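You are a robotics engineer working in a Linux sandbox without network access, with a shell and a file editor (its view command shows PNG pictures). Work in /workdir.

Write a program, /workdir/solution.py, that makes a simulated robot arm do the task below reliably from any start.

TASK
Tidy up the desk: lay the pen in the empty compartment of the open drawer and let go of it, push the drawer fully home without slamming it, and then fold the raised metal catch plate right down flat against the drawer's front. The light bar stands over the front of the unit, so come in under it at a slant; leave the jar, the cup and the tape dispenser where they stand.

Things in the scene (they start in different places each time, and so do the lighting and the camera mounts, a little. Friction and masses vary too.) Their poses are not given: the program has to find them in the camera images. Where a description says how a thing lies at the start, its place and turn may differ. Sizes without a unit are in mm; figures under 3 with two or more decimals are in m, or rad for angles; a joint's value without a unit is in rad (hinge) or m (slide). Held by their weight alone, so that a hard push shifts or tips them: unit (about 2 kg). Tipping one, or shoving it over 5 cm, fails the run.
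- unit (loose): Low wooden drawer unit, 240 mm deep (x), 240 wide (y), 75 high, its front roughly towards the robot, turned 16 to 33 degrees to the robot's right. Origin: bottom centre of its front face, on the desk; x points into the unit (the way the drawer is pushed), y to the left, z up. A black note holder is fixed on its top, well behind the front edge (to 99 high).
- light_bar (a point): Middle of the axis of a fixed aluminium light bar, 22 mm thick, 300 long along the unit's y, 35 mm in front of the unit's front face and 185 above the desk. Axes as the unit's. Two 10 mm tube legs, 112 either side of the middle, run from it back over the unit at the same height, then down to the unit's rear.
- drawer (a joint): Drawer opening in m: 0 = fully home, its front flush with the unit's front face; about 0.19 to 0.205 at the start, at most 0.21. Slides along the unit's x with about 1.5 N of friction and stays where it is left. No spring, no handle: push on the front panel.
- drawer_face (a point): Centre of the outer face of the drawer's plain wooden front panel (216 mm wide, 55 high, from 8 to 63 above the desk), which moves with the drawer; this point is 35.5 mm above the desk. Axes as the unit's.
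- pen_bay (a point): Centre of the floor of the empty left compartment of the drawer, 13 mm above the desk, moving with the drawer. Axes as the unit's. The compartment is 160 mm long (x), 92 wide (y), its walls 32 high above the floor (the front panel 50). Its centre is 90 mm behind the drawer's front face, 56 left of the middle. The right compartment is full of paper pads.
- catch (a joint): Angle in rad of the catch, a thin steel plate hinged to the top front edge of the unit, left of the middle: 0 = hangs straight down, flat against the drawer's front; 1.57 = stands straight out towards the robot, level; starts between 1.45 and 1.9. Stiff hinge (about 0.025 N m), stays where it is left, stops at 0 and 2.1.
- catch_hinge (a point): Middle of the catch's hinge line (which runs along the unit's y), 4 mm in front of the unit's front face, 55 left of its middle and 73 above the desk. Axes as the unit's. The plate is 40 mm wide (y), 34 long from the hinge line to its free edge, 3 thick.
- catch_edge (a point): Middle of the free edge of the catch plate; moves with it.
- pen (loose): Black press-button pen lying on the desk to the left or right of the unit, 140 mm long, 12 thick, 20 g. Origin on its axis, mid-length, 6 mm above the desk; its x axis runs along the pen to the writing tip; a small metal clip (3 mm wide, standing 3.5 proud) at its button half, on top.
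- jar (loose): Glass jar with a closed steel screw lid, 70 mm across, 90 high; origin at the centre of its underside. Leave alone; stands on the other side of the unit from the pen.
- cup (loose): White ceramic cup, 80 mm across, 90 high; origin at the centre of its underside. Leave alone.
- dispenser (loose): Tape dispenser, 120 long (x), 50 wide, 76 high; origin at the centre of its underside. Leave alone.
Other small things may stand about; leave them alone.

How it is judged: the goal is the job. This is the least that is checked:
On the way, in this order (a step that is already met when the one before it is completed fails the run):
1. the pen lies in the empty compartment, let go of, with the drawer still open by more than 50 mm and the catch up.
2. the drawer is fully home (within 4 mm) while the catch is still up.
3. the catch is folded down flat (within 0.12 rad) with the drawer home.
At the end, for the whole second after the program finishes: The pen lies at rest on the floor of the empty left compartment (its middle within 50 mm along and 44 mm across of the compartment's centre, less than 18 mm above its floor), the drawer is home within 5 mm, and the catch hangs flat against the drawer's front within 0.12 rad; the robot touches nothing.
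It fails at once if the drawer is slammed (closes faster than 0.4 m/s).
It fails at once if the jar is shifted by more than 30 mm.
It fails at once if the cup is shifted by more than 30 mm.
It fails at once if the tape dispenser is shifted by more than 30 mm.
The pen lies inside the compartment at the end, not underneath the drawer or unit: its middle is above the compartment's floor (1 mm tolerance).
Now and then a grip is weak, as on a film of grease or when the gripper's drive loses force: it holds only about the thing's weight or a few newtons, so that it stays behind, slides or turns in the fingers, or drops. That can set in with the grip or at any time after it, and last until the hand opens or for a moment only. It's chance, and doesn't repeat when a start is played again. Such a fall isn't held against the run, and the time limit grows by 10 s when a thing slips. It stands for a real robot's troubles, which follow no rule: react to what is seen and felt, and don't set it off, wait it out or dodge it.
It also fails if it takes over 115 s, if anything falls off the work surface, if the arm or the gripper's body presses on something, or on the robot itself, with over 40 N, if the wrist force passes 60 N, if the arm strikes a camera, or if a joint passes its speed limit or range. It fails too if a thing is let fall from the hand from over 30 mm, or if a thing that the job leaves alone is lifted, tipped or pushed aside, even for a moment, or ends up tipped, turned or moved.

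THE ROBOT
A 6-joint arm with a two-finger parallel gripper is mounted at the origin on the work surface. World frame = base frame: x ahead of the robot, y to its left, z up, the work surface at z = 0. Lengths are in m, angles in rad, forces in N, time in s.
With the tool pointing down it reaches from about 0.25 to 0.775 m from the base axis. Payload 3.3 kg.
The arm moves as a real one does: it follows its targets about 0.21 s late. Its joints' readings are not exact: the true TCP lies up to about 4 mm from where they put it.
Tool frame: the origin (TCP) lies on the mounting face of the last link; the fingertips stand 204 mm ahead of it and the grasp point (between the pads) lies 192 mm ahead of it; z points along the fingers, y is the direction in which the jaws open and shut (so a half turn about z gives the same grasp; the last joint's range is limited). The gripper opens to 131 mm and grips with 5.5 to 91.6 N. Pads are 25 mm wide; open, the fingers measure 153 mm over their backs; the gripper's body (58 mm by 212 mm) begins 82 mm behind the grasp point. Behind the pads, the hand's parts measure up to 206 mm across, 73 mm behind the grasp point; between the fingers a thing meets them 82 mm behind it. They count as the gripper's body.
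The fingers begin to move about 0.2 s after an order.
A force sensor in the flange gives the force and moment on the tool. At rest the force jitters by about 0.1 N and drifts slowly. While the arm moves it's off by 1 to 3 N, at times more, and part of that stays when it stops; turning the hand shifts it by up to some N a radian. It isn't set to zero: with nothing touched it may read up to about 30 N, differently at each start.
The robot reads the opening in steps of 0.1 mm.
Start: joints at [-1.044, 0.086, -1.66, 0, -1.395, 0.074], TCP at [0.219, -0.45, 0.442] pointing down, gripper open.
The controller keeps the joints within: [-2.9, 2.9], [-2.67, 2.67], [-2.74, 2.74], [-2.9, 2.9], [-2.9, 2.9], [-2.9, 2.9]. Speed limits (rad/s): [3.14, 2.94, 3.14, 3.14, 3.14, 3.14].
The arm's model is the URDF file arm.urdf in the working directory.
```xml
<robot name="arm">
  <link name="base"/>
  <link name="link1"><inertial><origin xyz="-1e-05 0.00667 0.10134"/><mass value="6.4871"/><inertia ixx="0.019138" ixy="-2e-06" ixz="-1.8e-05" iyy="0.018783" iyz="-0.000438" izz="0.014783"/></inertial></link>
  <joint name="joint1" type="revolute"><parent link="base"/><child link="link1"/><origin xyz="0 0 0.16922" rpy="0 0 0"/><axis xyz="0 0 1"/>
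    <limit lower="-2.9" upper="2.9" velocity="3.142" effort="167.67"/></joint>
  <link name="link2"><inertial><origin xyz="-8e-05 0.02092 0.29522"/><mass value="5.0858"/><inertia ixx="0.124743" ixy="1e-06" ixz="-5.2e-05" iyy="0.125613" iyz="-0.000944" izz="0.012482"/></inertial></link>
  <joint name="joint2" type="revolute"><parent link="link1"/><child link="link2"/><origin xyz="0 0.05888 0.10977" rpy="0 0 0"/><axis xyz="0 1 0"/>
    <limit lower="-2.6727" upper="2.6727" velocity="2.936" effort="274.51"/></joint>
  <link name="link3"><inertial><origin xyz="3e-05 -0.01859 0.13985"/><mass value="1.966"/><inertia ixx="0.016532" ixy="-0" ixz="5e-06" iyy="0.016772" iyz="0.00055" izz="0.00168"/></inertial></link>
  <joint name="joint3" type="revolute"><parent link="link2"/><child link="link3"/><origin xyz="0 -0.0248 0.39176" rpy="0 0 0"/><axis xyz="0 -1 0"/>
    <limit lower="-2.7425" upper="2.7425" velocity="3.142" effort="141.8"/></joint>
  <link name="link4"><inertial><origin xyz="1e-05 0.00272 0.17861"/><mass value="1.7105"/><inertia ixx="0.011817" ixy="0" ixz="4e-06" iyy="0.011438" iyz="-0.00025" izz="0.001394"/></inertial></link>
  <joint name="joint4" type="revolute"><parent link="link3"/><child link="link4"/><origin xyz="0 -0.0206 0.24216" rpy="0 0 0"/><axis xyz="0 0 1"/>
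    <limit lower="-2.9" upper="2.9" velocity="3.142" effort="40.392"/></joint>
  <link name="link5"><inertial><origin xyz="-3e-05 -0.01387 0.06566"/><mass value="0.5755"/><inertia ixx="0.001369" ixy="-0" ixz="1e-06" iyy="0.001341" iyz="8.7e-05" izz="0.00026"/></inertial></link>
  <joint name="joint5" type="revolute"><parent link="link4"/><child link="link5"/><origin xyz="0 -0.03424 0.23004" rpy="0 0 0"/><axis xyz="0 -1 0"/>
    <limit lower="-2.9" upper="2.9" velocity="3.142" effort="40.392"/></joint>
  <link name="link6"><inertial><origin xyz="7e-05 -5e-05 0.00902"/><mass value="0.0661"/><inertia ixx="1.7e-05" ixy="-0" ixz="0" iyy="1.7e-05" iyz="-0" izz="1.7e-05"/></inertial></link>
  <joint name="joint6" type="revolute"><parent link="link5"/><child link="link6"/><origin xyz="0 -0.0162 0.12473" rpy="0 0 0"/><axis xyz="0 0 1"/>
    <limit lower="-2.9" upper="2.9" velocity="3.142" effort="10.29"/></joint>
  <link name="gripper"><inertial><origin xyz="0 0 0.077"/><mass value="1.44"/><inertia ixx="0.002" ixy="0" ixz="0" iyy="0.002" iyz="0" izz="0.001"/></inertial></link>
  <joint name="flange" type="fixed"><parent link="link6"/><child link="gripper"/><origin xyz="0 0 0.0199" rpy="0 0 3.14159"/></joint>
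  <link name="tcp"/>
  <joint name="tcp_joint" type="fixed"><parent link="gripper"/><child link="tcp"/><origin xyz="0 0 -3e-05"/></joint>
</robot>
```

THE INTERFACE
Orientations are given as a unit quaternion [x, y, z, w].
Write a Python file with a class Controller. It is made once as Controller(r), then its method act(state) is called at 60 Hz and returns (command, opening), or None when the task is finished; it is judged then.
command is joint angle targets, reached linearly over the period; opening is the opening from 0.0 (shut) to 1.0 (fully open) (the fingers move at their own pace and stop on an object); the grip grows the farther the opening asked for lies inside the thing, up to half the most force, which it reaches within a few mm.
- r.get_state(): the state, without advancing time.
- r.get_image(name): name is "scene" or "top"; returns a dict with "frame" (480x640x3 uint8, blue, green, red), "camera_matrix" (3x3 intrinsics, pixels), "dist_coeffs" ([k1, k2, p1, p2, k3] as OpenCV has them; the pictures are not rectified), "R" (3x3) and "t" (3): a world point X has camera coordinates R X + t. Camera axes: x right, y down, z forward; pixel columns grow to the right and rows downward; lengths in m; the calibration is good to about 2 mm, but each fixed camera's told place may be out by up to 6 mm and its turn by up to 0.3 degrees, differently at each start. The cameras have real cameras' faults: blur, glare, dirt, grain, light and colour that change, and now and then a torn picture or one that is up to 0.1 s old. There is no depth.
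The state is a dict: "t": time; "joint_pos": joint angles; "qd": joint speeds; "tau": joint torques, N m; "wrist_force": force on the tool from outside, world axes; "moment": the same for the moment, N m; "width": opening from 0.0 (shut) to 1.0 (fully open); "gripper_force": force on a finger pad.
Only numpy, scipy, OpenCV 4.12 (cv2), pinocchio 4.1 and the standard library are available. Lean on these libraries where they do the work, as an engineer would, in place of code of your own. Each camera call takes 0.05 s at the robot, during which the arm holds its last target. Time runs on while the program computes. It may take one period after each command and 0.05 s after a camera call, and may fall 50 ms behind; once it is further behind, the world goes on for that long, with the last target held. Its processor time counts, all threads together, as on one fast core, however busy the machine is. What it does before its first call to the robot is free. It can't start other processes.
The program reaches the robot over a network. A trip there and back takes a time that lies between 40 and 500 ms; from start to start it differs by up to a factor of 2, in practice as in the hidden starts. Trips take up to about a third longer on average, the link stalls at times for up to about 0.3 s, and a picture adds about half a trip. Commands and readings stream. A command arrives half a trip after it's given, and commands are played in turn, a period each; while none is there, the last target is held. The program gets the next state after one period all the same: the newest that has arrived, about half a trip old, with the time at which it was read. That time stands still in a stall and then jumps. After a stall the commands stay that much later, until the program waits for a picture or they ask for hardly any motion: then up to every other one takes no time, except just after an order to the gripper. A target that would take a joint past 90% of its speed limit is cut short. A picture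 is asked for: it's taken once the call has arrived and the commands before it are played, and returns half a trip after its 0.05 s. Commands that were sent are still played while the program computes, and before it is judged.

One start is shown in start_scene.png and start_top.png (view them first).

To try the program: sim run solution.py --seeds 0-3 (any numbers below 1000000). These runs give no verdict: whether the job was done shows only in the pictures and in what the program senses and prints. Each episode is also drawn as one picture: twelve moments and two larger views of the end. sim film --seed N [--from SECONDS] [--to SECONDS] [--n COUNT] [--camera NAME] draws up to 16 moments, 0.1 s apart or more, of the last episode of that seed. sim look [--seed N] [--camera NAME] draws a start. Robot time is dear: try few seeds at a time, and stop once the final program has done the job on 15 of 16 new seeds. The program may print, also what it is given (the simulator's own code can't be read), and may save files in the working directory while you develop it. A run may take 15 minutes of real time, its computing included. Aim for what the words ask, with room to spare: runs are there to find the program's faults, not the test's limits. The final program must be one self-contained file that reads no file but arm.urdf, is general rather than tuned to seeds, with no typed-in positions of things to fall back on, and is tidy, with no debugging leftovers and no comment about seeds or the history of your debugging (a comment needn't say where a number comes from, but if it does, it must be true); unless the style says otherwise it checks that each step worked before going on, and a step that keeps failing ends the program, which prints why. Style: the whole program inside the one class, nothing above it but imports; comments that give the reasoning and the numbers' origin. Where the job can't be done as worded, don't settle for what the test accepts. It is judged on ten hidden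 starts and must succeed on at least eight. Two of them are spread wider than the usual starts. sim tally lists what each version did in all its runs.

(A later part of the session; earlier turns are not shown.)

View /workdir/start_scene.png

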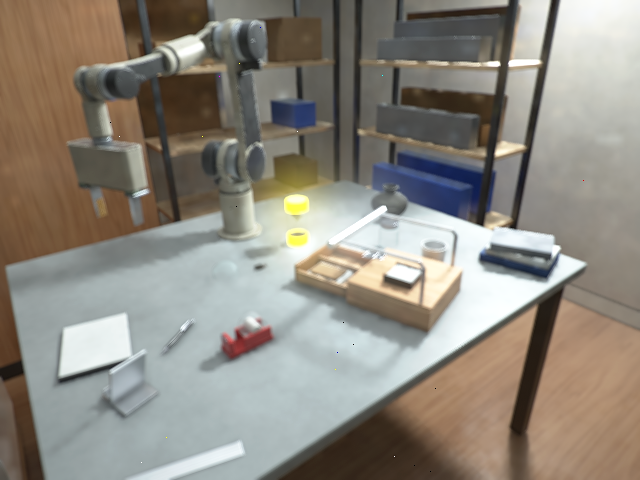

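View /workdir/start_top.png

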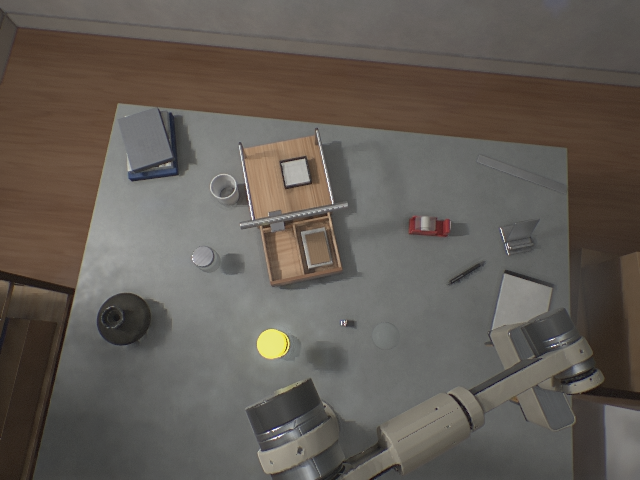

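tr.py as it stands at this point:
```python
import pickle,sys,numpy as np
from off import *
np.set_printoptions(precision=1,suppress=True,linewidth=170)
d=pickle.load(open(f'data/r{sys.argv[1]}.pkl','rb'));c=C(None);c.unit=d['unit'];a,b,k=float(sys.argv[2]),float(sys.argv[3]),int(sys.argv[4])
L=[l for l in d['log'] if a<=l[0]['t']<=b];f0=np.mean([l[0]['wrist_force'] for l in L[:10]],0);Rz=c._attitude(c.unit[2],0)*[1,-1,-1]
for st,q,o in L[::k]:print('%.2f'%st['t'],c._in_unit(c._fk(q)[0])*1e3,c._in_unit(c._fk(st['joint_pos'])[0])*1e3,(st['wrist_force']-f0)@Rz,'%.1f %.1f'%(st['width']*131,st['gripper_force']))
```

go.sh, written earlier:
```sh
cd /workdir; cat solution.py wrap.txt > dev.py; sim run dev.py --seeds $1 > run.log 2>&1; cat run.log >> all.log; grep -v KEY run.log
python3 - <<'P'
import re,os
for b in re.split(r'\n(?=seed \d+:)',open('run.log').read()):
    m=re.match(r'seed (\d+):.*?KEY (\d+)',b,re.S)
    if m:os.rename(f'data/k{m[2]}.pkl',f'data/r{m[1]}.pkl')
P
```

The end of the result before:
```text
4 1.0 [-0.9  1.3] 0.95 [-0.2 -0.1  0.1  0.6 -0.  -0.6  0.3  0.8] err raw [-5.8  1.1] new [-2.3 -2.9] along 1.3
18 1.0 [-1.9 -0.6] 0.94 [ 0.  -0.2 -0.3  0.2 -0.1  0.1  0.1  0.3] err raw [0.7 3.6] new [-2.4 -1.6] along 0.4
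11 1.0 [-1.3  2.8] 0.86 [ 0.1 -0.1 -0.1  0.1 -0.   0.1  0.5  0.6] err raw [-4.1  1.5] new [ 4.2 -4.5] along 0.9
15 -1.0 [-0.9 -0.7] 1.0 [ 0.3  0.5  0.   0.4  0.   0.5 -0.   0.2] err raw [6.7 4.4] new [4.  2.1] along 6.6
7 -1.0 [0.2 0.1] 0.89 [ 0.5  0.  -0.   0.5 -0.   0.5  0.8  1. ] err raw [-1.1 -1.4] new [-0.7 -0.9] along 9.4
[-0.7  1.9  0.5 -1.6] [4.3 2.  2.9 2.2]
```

```bash
cd /workdir; bash go.sh 24-31 | grep -v -e ' unit ' -e 'drawn' -e printed
```

```text
seed 24: ran (52.97 s, 3.01 s of it while the program computed)
  peaks (forces smoothed over 0.04 s; joint_speed as a share of its limit): {'wrist_N': 14.49, 'joint_speed': 0.51}
      0.0 pen 0.8979 [ 435.  -267.8    6.   498.6 -143.1    6. ]
      4.9 calib [-3.4  1.3] 0.9531
      4.9 pen 0.8916 [ 439.8 -278.5    6.   503.4 -153.7    6. ]
      4.9 grasp {'sense': 1.0, 'slant': 0.23, 'offset': 0.002, 'opening': 0.044, 'room': 0.016}
     14.1 desk 0.0073
     14.8 grip 0.0112 46.0767
     25.9 floor 0.0076 0.0111
     29.2 pen 0.6907 [417.6  63.5   6.  545.5 120.4   6. ]
     29.2 inbay [-66.9   1.2   6.   71.8  -0.    6. ]
     40.4 home -0.005 0.0011
     49.2 catch 0.0064
    Done at 50.5 s: pen stowed, drawer home, catch flat
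seed 25: ran (56.4 s, 2.51 s of it while the program computed)
  peaks (forces smoothed over 0.04 s; joint_speed as a share of its limit): {'wrist_N': 14.43, 'joint_speed': 0.51}
      0.0 pen 0.8518 [ 483.9 -251.9    6.   387.5 -353.5    6. ]
      4.7 calib [-0.3  1. ] 0.9375
      4.7 pen 0.8497 [ 486.2 -252.6    6.   389.9 -354.2    6. ]
      4.7 grasp {'sense': -1.0, 'slant': 0.23, 'offset': 0.002, 'opening': 0.044, 'room': 0.016}
     13.3 desk 0.0073
     14.0 grip 0.0112 46.2944
     25.1 floor 0.0077 0.0111
     28.5 pen 0.8871 [611.6 -34.8   6.  482.3 -88.4   6. ]
     28.5 inbay [ 72.6   1.8   6.  -66.1   1.    6. ]
     39.6 home -0.0075 0.0011
     46.8 catch 0.0017
     53.9 catch 0.0027
    Stopped at 54.8 s: the catch does not feel flat against the drawer
seed 26: ran (57.76 s, 2.41 s of it while the program computed)
  peaks (forces smoothed over 0.04 s; joint_speed as a share of its limit): {'wrist_N': 13.69, 'joint_speed': 0.51}
      0.0 pen 0.7643 [372.7 338.    6.  452.  222.7   6. ]
      4.7 calib [-1.5  2.4] 0.8438
      4.7 pen 0.7653 [380.7 333.3   6.  460.  218.    6. ]
      4.7 grasp {'sense': -1.0, 'slant': 0.23, 'offset': 0.002, 'opening': 0.044, 'room': 0.016}
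     15.4 desk 0.0072
     16.1 grip 0.0111 46.737
     27.8 floor 0.0075 0.0111
     31.3 pen 0.8617 [ 504.2 -103.2    6.   381.1 -170.     6. ]
     31.3 inbay [ 75.2  -1.5   6.  -63.5  -3.    6. ]
     45.3 home 0.0012 0.0009
     54.1 catch 0.0066
    Done at 55.4 s: pen stowed, drawer home, catch flat
seed 27: ran (56.42 s, 2.78 s of it while the program computed)
  peaks (forces smoothed over 0.04 s; joint_speed as a share of its limit): {'wrist_N': 11.49, 'joint_speed': 0.51}
      0.0 pen 0.8296 [597.5 127.7   6.  491.  218.6   6. ]
      5.0 calib [ 0.3 -1.2] 0.9844
      5.0 pen 0.8304 [593.7 128.3   6.  487.3 219.2   6. ]
      5.0 grasp {'sense': 1.0, 'slant': 0.23, 'offset': 0.002, 'opening': 0.044, 'room': 0.016}
     15.8 desk 0.0072
     16.4 grip 0.0111 46.1054
     27.9 floor 0.0076 0.0111
     31.2 pen 0.8475 [ 418.4 -133.7    6.   549.1  -83.5    6. ]
     31.2 inbay [-61.6  -2.3   6.   77.1  -4.1   6. ]
     44.1 home -0.0011 0.0006
     52.9 catch 0.0067
    Done at 54.1 s: pen stowed, drawer home, catch flat
seed 28: ran (52.75 s, 2.82 s of it while the program computed)
  peaks (forces smoothed over 0.04 s; joint_speed as a share of its limit): {'wrist_N': 14.86, 'joint_speed': 0.51}
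      0.0 pen 0.8559 [378.  256.3   6.  517.9 259.9   6. ]
      5.0 calib [-3.5  1.5] 0.9375
      5.0 pen 0.8568 [384.  245.3   6.  524.  248.9   6. ]
      5.0 grasp {'sense': 1.0, 'slant': 0.23, 'offset': 0.002, 'opening': 0.044, 'room': 0.016}
     14.2 desk 0.0075
     14.8 grip 0.0112 46.142
     25.6 floor 0.0077 0.0111
     28.9 pen 0.9086 [484.8  -0.    6.  619.   39.7   6. ]
     28.9 inbay [-65.6  -3.4   6.   73.2  -3.6   6. ]
     40.5 home -0.0028 0.0009
     49.1 catch 0.0069
    Done at 50.4 s: pen stowed, drawer home, catch flat
seed 29: ran (54.88 s, 2.71 s of it while the program computed)
  peaks (forces smoothed over 0.04 s; joint_speed as a share of its limit): {'wrist_N': 13.63, 'joint_speed': 0.51}
      0.0 pen 0.6826 [ 358.9 -333.     6.   498.5 -322.     6. ]
      4.5 calib [-1.2 -0.6] 0.6719
      4.5 pen 0.6761 [ 357.  -337.2    6.   496.5 -326.2    6. ]
      4.5 grasp {'sense': 1.0, 'slant': 0.23, 'offset': 0.002, 'opening': 0.044, 'room': 0.016}
     13.5 desk 0.0075
     14.2 grip 0.0111 45.8453
     25.2 floor 0.0077 0.0115
     28.5 pen 0.7805 [492.8 -71.1   6.  622.1 -17.5   6. ]
     28.5 inbay [-66.7  -2.4   6.   72.    1.1   6. ]
     42.8 home 0.0038 0.0007
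     51.4 catch 0.007
    Done at 52.6 s: pen stowed, drawer home, catch flat
seed 30: ran (53.89 s, 2.63 s of it while the program computed)
  peaks (forces smoothed over 0.04 s; joint_speed as a share of its limit): {'wrist_N': 13.58, 'joint_speed': 0.51}
      0.0 pen 0.7394 [ 355.3 -324.5    6.   454.3 -423.5    6. ]
      4.5 calib [0.5 1.2] 0.9688
      4.5 pen 0.7411 [ 359.7 -323.1    6.   458.7 -422.1    6. ]
      4.5 grasp {'sense': 1.0, 'slant': 0.23, 'offset': 0.002, 'opening': 0.044, 'room': 0.016}
     13.8 desk 0.0076
     14.4 grip 0.0111 46.6702
     25.0 floor 0.0077 0.0111
     28.3 pen 0.914 [451.8 -78.1   6.  576.5 -14.6   6. ]
     28.3 inbay [-65.9   2.    6.   72.7   4.2   6. ]
     41.6 home 0.0015 0.0009
     50.5 catch 0.0072
    Done at 51.6 s: pen stowed, drawer home, catch flat
seed 31: ran (50.24 s, 2.85 s of it while the program computed)
  peaks (forces smoothed over 0.04 s; joint_speed as a share of its limit): {'wrist_N': 12.83, 'joint_speed': 0.51}
      0.0 pen 0.7822 [ 543.3 -253.7    6.   610.1 -130.7    6. ]
      4.3 calib [-1.3 -3. ] 0.8125
      4.3 pen 0.7851 [ 533.2 -256.2    6.   600.1 -133.2    6. ]
      4.3 grasp {'sense': 1.0, 'slant': 0.23, 'offset': 0.002, 'opening': 0.044, 'room': 0.016}
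     12.6 desk 0.0075
     13.2 grip 0.0111 45.8765
     23.5 floor 0.0077 0.0111
     26.6 pen 0.6563 [488.6  36.8   6.  616.5  93.8   6. ]
     26.6 inbay [-66.2  -0.2   6.   72.5   0.3   6. ]
     38.9 home 0.0009 0.0007
     47.0 catch 0.0064
    Done at 48.1 s: pen stowed, drawer home, catch flat
8 run
```

```bash
cd /workdir; python3 tr.py 25 36.5 54 9; python3 tr.py 29 14 25.5 20
```

View /workdir/pics/film_42_25.png

```text
36.50 [-26.5   0.2  29.1] [-62.6   0.   33.2] [-0.4 -0.8 -1. ] 0.5 0.8
36.65 [-17.1   0.1  28.7] [-54.6   0.   32.8] [-0.4  1.1  0.2] 0.5 0.8
36.80 [-13.8   0.   28.6] [-46.9   0.   32.5] [ 0.6 -0.1 -0.2] 0.5 0.9
36.95 [-13.7  -0.   28.6] [-37.8   0.2  31.8] [ 0.2 -1.1  3.5] 0.5 0.8
37.09 [-13.7  -0.   28.6] [-29.3   0.8  30.5] [ 0.5 -2.7  2.9] 0.5 0.8
37.23 [-13.7  -0.   28.6] [-21.9   1.4  29.2] [ 1.  -1.3  2.3] 0.5 0.8
37.40 [-13.7  -0.   28.6] [-16.9   1.2  28.8] [-0.1  0.3  2.2] 0.5 0.8
37.55 [-13.7  -0.   28.6] [-14.9   0.8  28.7] [0.9 0.9 1.5] 0.5 0.7
37.70 [-13.6   0.   28.6] [-14.2   0.5  28.5] [1.  0.8 1.5] 0.5 0.7
37.84 [-12.9   0.   28.6] [-13.9   0.3  28.5] [0.6 0.9 1.2] 0.5 0.8
38.00 [-12.2  -0.   28.6] [-13.8   0.2  28.5] [0.1 1.  0.5] 0.5 0.7
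38.15 [-12.1  -0.   28.6] [-13.7   0.1  28.6] [0.1 0.7 0.6] 0.5 0.8
38.30 [-11.7   0.   28.6] [-13.3  -0.3  28.6] [-0.4  0.7  0.1] 0.5 0.8
38.45 [-11.3   0.   28.6] [-12.9  -0.8  28.7] [0.2 0.1 0.6] 0.5 0.7
38.60 [-11.1   0.   28.6] [-12.7  -1.   28.7] [-0.3 -0.1  0.5] 0.5 0.8
38.74 [-10.9   0.   28.6] [-12.5  -1.2  28.7] [-0.6  0.2  0.3] 0.5 0.8
38.90 [-10.3   0.   28.6] [-11.8  -1.1  28.8] [-0.4 -0.4 -0. ] 0.5 0.8
39.05 [-9.7  0.  28.6] [-11.3  -1.   28.8] [-0.7 -2.6  0.1] 0.5 0.8
39.18 [-12.2  -0.   28.6] [-11.   -0.8  28.9] [-0.8 -3.2  0.2] 0.5 0.8
39.34 [-12.2  -0.   28.6] [-10.5  -0.6  28.9] [-0.1 -2.9  0.4] 0.5 0.8
39.50 [-12.2  -0.   28.6] [-10.1  -0.5  28.9] [-0.2 -2.7  0.5] 0.5 0.7
39.65 [-12.3   0.   28.6] [-10.1  -0.5  28.9] [-0.  -2.4  1. ] 0.5 0.7
39.79 [-16.7   0.2  28.8] [-10.2  -0.3  28.7] [ 0.6 -1.4  1. ] 0.5 0.2
39.95 [-32.    0.4  29.3] [-11.4   0.6  27.5] [ 2.4 -1.2  0.5] 0.5 0.0
40.10 [-50.1   0.4  29.9] [-11.7   0.6  27.8] [ 1.7 -0.8  1.3] 0.5 0.0
40.25 [-68.    0.4  30.5] [-14.9   0.6  28.5] [ 2.4 -0.5 -0.2] 0.5 0.0
40.39 [-79.8   0.1  31.1] [-25.2   0.7  28.7] [ 2.2 -0.5  0.3] 0.5 0.0
40.55 [-81.5  -0.   31.2] [-42.1  -1.   29.5] [ 1.6 -1.4 -0.3] 0.5 0.0
40.70 [-81.5   0.3  31.5] [-59.5  -1.9  30. ] [ 2.1 -1.2  0.2] 0.5 0.0
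40.85 [-81.9   5.3  37.8] [-73.5  -2.2  30.9] [ 1.6 -0.7  0.6] 0.5 0.0
41.00 [-81.8  15.7  51.4] [-79.6  -2.3  31.5] [ 1.4 -0.8  0.4] 0.5 0.0
41.15 [-81.5  26.6  65.8] [-81.4  -0.7  31.5] [ 1.9 -0.6  0.1] 0.5 0.0
41.30 [-81.2  37.6  80.2] [-82.    6.3  34.3] [ 2.1  0.1 -0.2] 0.5 0.0
41.43 [-80.5  48.3  94.5] [-82.4  14.   42.5] [ 2.3 -0.2 -0.3] 0.5 0.0
41.59 [-73.1  54.3 103.9] [-81.3  23.2  57.3] [ 0.9 -1.3 -0.3] 0.5 0.0
41.75 [-56.4  54.9 105. ] [-81.3  35.   71.9] [ 2.  -1.7  0.8] 0.5 0.0
41.90 [-38.6  54.9 105. ] [-80.5  46.   85.9] [ 1.4 -0.   1.1] 0.5 0.0
42.04 [-26.2  55.  105. ] [-76.   53.1  96.9] [ 1.5  0.2 -1.3] 0.5 0.0
42.19 [-24.3  55.  105. ] [-65.6  55.8 103.5] [ 2.2  0.2 -0.2] 0.5 0.0
42.35 [-24.3  55.  105. ] [-48.1  55.6 105.2] [ 2.5 -1.2  0.6] 0.5 0.0
42.50 [-24.3  55.  105. ] [-33.3  55.3 104.8] [ 1.8 -2.5  1.3] 0.5 0.0
42.65 [-24.3  55.  105. ] [-27.   55.6 104.6] [ 2.3 -1.5  0.9] 0.5 0.0
42.80 [-24.3  55.  104.6] [-25.2  55.3 105. ] [ 1.5 -1.1  0.5] 0.5 0.0
42.95 [-24.3  55.  100.9] [-24.7  55.  105.1] [ 1.3 -0.6  0.6] 0.5 0.0
43.10 [-24.3  55.   95. ] [-24.5  55.  105.1] [ 1.1 -0.5  0.7] 0.5 0.0
43.25 [-24.3  55.   89. ] [-24.3  54.9 104.7] [ 1.8 -0.8  0.5] 0.5 0.0
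43.40 [-24.3  55.   83. ] [-23.8  54.9 102.6] [ 2.3 -0.6  0.3] 0.5 0.0
43.55 [-24.3  55.   77. ] [-23.1  55.1  98.2] [ 2.  -1.2  1.5] 0.5 0.0
43.70 [-24.3  55.   71. ] [-22.4  55.3  93.2] [ 2.5 -1.4  0.6] 0.5 0.0
43.84 [-24.3  55.   65. ] [-22.3  55.4  87.7] [2.9 0.2 1. ] 0.5 0.0
44.00 [-24.2  55.   59.1] [-23.5  55.3  80.6] [ 2.5 -0.6  1. ] 0.5 0.2
44.15 [-23.4  55.   53.1] [-23.8  55.   74.5] [ 2.  -0.4  1.8] 0.5 0.2
44.29 [-22.2  55.   47.3] [-24.1  54.9  68.7] [ 2.  -0.5  1.8] 0.5 0.2
44.45 [-21.4  55.   43.5] [-24.1  54.9  62.3] [ 2.  -0.7  1.7] 0.5 0.2
44.60 [-21.3  55.   43. ] [-23.8  55.2  56.1] [1.5 0.1 1.8] 0.5 0.3
44.74 [-21.3  55.   43. ] [-23.7  55.7  49.8] [ 1.8 -1.4  0.8] 0.5 0.3
44.90 [-21.3  55.   43. ] [-23.8  56.2  44. ] [ 1.5 -1.1  1.2] 0.5 0.4
45.04 [-21.3  55.   43. ] [-23.   55.5  42.6] [ 1.9 -0.   0.7] 0.5 0.4
45.20 [-21.1  55.   43. ] [-22.2  54.7  42.8] [ 1.4 -0.2  0.4] 0.5 0.4
45.35 [-20.4  55.   43. ] [-21.9  54.3  43. ] [1.5 0.  0.5] 0.5 0.4
45.50 [-20.2  55.   43. ] [-21.8  54.3  43. ] [1.5 0.  0.3] 0.5 0.4
45.65 [-20.  55.  43.] [-21.6  54.2  43. ] [ 1.5 -0.3  0.5] 0.5 0.4
45.80 [-19.3  55.   43. ] [-20.9  54.4  43. ] [ 1.2 -0.7 -0.1] 0.5 0.5
45.95 [-18.9  55.   43. ] [-20.5  54.6  42.9] [ 0.2 -1.1  0.1] 0.5 0.8
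46.09 [-18.6  55.   43. ] [-20.2  54.8  42.9] [-0.4 -1.5  0.4] 0.5 0.8
46.24 [-18.1  55.   43. ] [-19.6  55.   43. ] [ 0.  -1.6  0.1] 0.5 0.9
46.40 [-20.5  55.   43. ] [-19.2  55.   42.9] [-0.4 -0.7 -0. ] 0.5 0.9
46.55 [-20.5  55.   43. ] [-18.8  55.1  42.9] [ 0.  -0.8  0.1] 0.5 0.9
46.70 [-20.5  55.   43. ] [-18.5  55.1  43. ] [-0.2 -0.3 -0.3] 0.5 0.9
46.84 [-20.6  55.   43. ] [-18.5  55.1  43. ] [-0.1 -0.8 -0.2] 0.5 0.9
47.00 [-25.2  54.9  43.7] [-18.5  55.1  43. ] [-0.4 -1.1 -0.1] 0.5 0.9
47.14 [-40.4  54.9  45.7] [-19.1  55.2  42.6] [ 2.7 -0.7  0.7] 0.5 0.1
47.29 [-58.2  54.9  48.1] [-20.1  55.1  42.2] [ 2.6 -0.7 -0.1] 0.5 0.0
47.45 [-74.3  54.9  50.2] [-23.3  54.5  43.2] [ 3.6 -0.9  0.4] 0.5 0.0
47.60 [-80.1  55.   51. ] [-34.4  54.7  45.1] [ 2.6 -0.4  0.1] 0.5 0.0
47.75 [-80.3  55.   51. ] [-50.8  54.6  47.3] [ 1.9 -0.4 -0.1] 0.5 0.0
47.89 [-80.2  55.   53.7] [-65.6  54.4  49.4] [ 2.6 -0.7 -0.3] 0.5 0.0
48.05 [-80.2  55.   67.1] [-75.8  54.5  50.8] [ 1.8 -1.2  0.8] 0.5 0.0
48.20 [-80.2  55.   85.1] [-78.9  54.7  51. ] [ 2.6 -0.8  0.4] 0.5 0.0
48.34 [-77.6  54.9 100.4] [-79.9  55.2  52.6] [ 2.3  0.4 -0.5] 0.5 0.0
48.48 [-64.3  54.9 105. ] [-80.4  55.   60.4] [ 1.6 -1.  -0.8] 0.5 0.0
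48.65 [-46.3  54.9 105. ] [-81.5  54.4  76.3] [ 3.1 -0.4  0.5] 0.5 0.0
48.79 [-30.2  54.9 105. ] [-81.4  54.9  90. ] [ 1.8 -0.4 -0.2] 0.5 0.0
48.95 [-24.4  55.  105. ] [-71.1  55.1 101.7] [1.7 0.9 1.4] 0.5 0.0
49.10 [-24.3  55.  105. ] [-54.5  54.9 106.8] [ 1.7 -1.2  1.3] 0.5 0.0
49.25 [-24.3  55.  105. ] [-39.   55.2 105.2] [ 2.7 -1.4  1. ] 0.5 0.0
49.40 [-24.3  55.  105. ] [-29.5  55.6 104.1] [ 1.9 -0.8  0.6] 0.5 0.0
49.55 [-24.3  55.  105. ] [-26.1  55.4 104.5] [ 2.5 -1.   0.2] 0.5 0.0
49.70 [-24.3  55.  103.5] [-25.   55.  104.9] [ 2.3 -0.6  0.1] 0.5 0.0
49.85 [-24.3  55.   98.4] [-24.6  54.9 105. ] [ 2.4 -0.8  0.4] 0.5 0.0
50.00 [-24.3  55.   92.4] [-24.4  54.9 105. ] [ 2.4 -0.8  0.5] 0.5 0.0
50.15 [-24.3  55.   86.4] [-24.2  54.9 104.1] [ 2.2 -1.5  0.2] 0.5 0.0
50.30 [-24.3  55.   80.4] [-23.5  55.  100.9] [ 2.8 -0.9  0.8] 0.5 0.0
50.45 [-24.3  55.   74.4] [-22.8  55.2  95.9] [ 1.3 -0.   0.9] 0.5 0.0
50.59 [-24.3  55.   68.4] [-22.   55.3  90.9] [2.7 0.3 1.2] 0.5 0.0
50.75 [-24.2  55.   62.4] [-22.9  55.4  84. ] [ 1.6 -0.8  0.1] 0.5 0.0
50.90 [-23.9  55.   56.4] [-23.8  55.2  77.4] [ 2.3 -0.3  0.7] 0.5 0.0
51.05 [-22.9  55.   50.5] [-24.   55.   71.4] [ 3.  -0.3  1.2] 0.5 0.0
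51.20 [-21.7  55.   45.2] [-24.2  54.9  65.5] [ 2.6 -0.5  1. ] 0.5 0.0
51.35 [-21.3  55.   43.1] [-24.   55.   59.5] [2.6 0.5 1.5] 0.5 0.0
51.50 [-21.3  55.   43. ] [-23.8  55.4  53.1] [ 2.9 -0.   1.1] 0.5 0.0
51.64 [-21.3  55.   43. ] [-23.8  55.9  47. ] [ 2.4 -0.6  0.4] 0.5 0.0
51.80 [-21.3  55.   43. ] [-23.4  55.9  43. ] [ 2.1 -0.9 -0.3] 0.5 0.0
51.94 [-21.3  55.   43. ] [-22.3  54.8  42.9] [ 2.3 -1.2  0.6] 0.5 0.0
52.09 [-20.5  55.   43. ] [-21.9  54.4  43.1] [ 1.5 -0.7  0.8] 0.5 0.0
52.25 [-20.1  55.   43. ] [-21.7  54.2  43.1] [ 1.5 -1.1  0.8] 0.5 0.0
52.40 [-20.1  55.   43. ] [-21.7  54.1  43. ] [ 1.5 -1.1  0.3] 0.5 0.0
52.55 [-19.5  55.   43. ] [-21.1  54.5  43. ] [ 2.  -1.   0.4] 0.5 0.0
52.70 [-18.9  55.   43. ] [-20.5  54.8  43. ] [ 2.3 -0.5  0.1] 0.5 0.0
52.85 [-18.6  55.   43. ] [-20.2  55.   43. ] [ 2.2 -0.7 -0. ] 0.5 0.0
52.99 [-18.1  55.   43. ] [-19.7  55.   43.1] [ 2.2 -0.5  0. ] 0.5 0.0
53.14 [-17.5  55.   43. ] [-19.1  55.   43.1] [ 2.  -0.6  0.5] 0.5 0.0
53.30 [-17.1  55.   43. ] [-18.7  55.   43. ] [ 1.5 -0.7  0.6] 0.5 0.2
53.45 [-19.6  55.   43. ] [-18.5  55.1  42.9] [ 0.3 -0.7  0.6] 0.5 0.9
53.59 [-19.6  55.   43. ] [-18.   55.   42.8] [-0.3 -0.7 -0.1] 0.5 0.9
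53.75 [-19.6  55.   43. ] [-17.6  55.   42.8] [-0.5 -1.1 -0.3] 0.5 0.9
53.89 [-19.6  55.   43. ] [-17.6  55.   42.8] [-0.2 -0.9 -0.5] 0.5 0.9
14.00 [-323.8 -167.7    2.3] [-323.7 -167.7    1. ] [-3.3 -2.5  0.4] 44.0 5.9
14.34 [-323.8 -167.7    3.4] [-323.4 -167.5    1. ] [ 0.  -2.  -1.3] 11.1 45.8
14.68 [-324.  -167.7   42.3] [-323.4 -167.6    1. ] [-1.2 -5.3 -2.2] 11.5 24.5
15.01 [-332.4 -165.2   91.3] [-325.  -164.3   19. ] [ -1.6  -4.4 -14. ] 11.3 24.5
15.33 [-342.4 -162.2  135.7] [-326.  -165.7   68.2] [ -2.   -4.4 -12.7] 11.3 24.5
15.68 [-343.  -161.4  140. ] [-336.7 -163.   117.1] [ -1.4  -4.8 -12. ] 11.3 24.5
16.01 [-301.6 -121.   139.3] [-342.7 -161.9  138.1] [ -1.6  -5.1 -12.1] 11.3 24.5
16.34 [-242.5  -62.4  138.4] [-325.3 -144.6  139.8] [ -4.2  -4.5 -11.6] 11.3 24.5
16.68 [-183.3   -3.9  137.5] [-269.9  -91.1  141.4] [ -4.8  -4.  -12.8] 11.3 24.5
17.01 [-129.    50.1  136.6] [-210.7  -33.1  140.9] [ -1.8  -3.5 -10.9] 11.3 24.5
17.34 [-123.3   56.   136.5] [-152.1   24.7  140.2] [ -2.8  -3.6 -11.3] 11.3 24.5
17.67 [-123.3   56.   136.5] [-125.7   52.9  137.9] [ -3.7  -4.2 -12. ] 11.3 24.5
18.49 [-123.2   56.   132.2] [-123.3   56.   136.5] [ -3.9  -4.9 -12.4] 11.3 24.5
18.82 [-123.2   56.   109.6] [-123.4   56.1  136. ] [ -4.4  -4.8 -11.9] 11.3 24.5
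19.16 [-123.2   56.    86.3] [-122.8   55.8  120.6] [ -3.2  -5.1 -11.5] 11.3 24.5
19.49 [-121.6   56.    64.1] [-123.2   56.    97. ] [ -3.7  -4.8 -11.6] 11.3 24.5
19.82 [-103.8   56.1   52. ] [-123.    55.9   73.8] [ -4.1  -3.8 -11.6] 11.3 24.5
20.15 [-100.5   56.3   30.2] [-114.3   56.7   56.4] [ -4.   -3.9 -11.3] 11.3 24.5
20.48 [-100.6   56.    21.8] [-98.1  57.9  41.1] [ -2.7  -4.9 -11.2] 11.3 24.5
20.82 [-100.6   56.    21.8] [-98.9  58.5  23.1] [ -3.   -4.2 -12.5] 11.3 24.5
21.16 [-100.6   56.    21.8] [-99.7  56.4  21.8] [ -3.1  -4.1 -12.1] 11.3 24.5
21.49 [-100.6   56.    20.8] [-100.4   55.9   21.9] [ -2.7  -5.1 -12.6] 11.3 24.5
21.82 [-100.6   56.    20.2] [-100.4   55.9   21.8] [ -2.8  -4.7 -13. ] 11.3 24.5
22.16 [-100.6   56.    20.1] [-100.1   55.8   21.7] [ -2.8  -4.7 -12.6] 11.3 24.5
22.49 [-100.6   56.    19.8] [-100.    55.7   21.4] [ -2.8  -4.5 -12. ] 11.3 24.5
22.82 [-100.6   56.    18.6] [-100.5   56.    20.2] [ -2.9  -4.1 -12.2] 11.3 24.5
23.16 [-100.6   56.    17.4] [-100.7   56.1   18.9] [ -3.3  -4.1 -11.6] 11.3 24.5
23.48 [-100.6   56.    16.5] [-100.5   56.    18.1] [ -3.2  -4.6 -12.2] 11.3 24.5
23.82 [-100.6   56.    15.3] [-100.6   56.    16.9] [ -3.1  -4.7 -12.3] 11.3 24.5
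24.15 [-100.6   56.    14.2] [-100.5   56.    15.8] [ -3.6  -4.6 -11.6] 11.3 24.5
24.49 [-100.6   56.    13.2] [-100.5   56.    14.8] [ -3.2  -4.5 -11.6] 11.3 24.5
24.82 [-100.6   56.    15.1] [-100.2   55.8   14. ] [-3.4 -4.9 -7.1] 11.3 24.7
25.16 [-100.6   56.    15.1] [-100.    55.7   13.8] [-3.1 -4.7 -4.7] 11.5 24.5
25.49 [-100.6   56.    15.1] [-100.    55.7   13.8] [-3.1 -4.6 -4.6] 11.5 24.5
```

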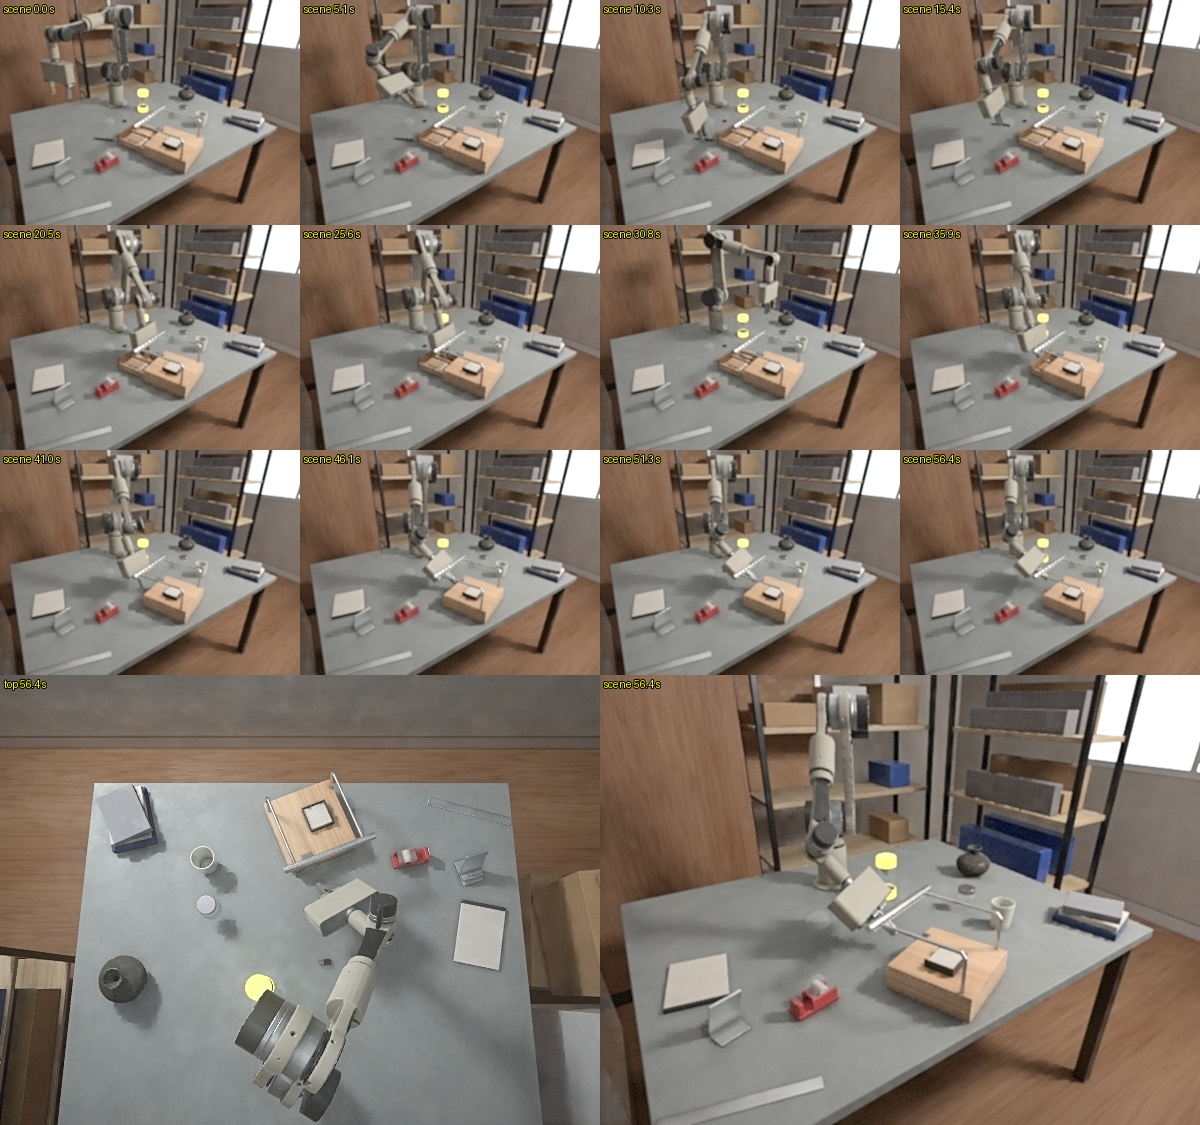

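```bash
cd /workdir; cat > lv.py <<'E'
import pickle,sys,numpy as np
np.set_printoptions(precision=2,suppress=True,linewidth=170)
for s in sys.argv[1:]:
    d=pickle.load(open(f'data/r{s}.pkl','rb'));T={k:t for k,t,a in d['notes'][::-1]};t=np.array([l[0]['t'] for l in d['log']]);g=np.array([l[0]['gripper_force'] for l in d['log']]);w=np.array([l[0]['width'] for l in d['log']])*131
    m=lambda a,b:g[(t>a)&(t<b)]
    if 'catch' not in T:continue
    a=m(T['inbay']+3,T['home']-1.3);a=a[a>.2];c=m(T['home']+2,T['catch']-1.3);c=c[c>.05];h=m(T['grip']+.3,T['floor']-1.2)
    print(s,'drawer',np.percentile(a,[5,50,95,100]),'stop',m(T['home']-1,T['home']+.5).max().round(2),'catch',np.percentile(c,[50,100]),'stop',m(T['catch']-1,T['catch']+.5).max().round(2),'hold',np.percentile(h,[0,50,100]))
E
python3 lv.py 4 7 11 15 18 24 25 26 27 28 29 30 31
```

```text
4 drawer [0.74 0.76 0.87 1.31] stop 2.56 catch [0.54 0.73] stop 2.13 hold [45.64 45.73 46.11]
7 drawer [0.75 0.84 0.9  2.4 ] stop 2.29 catch [0.52 0.62] stop 1.77 hold [45.8  45.8  46.19]
11 drawer [0.75 0.84 0.9  1.09] stop 0.77 catch [0.51 0.67] stop 2.29 hold [45.67 45.74 45.86]
15 drawer [0.74 0.83 0.92 2.18] stop 0.78 catch [0.48 0.87] stop 0.99 hold [45.65 45.8  45.97]
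18 drawer [0.74 0.76 0.89 2.07] stop 2.37 catch [0.54 0.74] stop 1.86 hold [45.8  45.8  46.02]
24 drawer [0.75 0.82 0.89 2.82] stop 0.76 catch [0.45 0.52] stop 0.96 hold [45.72 45.78 45.92]
25 drawer [0.74 0.83 0.9  1.02] stop 0.79 catch [0.29 0.39] stop 0.89 hold [45.8 45.8 46. ]
26 drawer [0.73 0.76 0.88 3.56] stop 2.64 catch [0.54 0.75] stop 2.1 hold [45.8  45.8  46.65]
27 drawer [0.74 0.76 0.88 3.96] stop 3.31 catch [0.54 0.73] stop 2.44 hold [45.69 45.69 45.95]
28 drawer [0.75 0.8  0.89 1.91] stop 2.81 catch [0.54 0.7 ] stop 1.96 hold [45.61 45.79 45.87]
29 drawer [0.74 0.76 0.87 2.77] stop 3.74 catch [0.53 0.7 ] stop 2.77 hold [21.85 24.45 24.64]
30 drawer [0.75 0.76 0.87 1.  ] stop 2.18 catch [0.53 0.71] stop 1.76 hold [45.77 45.78 46.42]
31 drawer [0.75 0.76 0.91 3.62] stop 3.85 catch [0.54 0.74] stop 2.42 hold [45.63 45.79 46.14]
```

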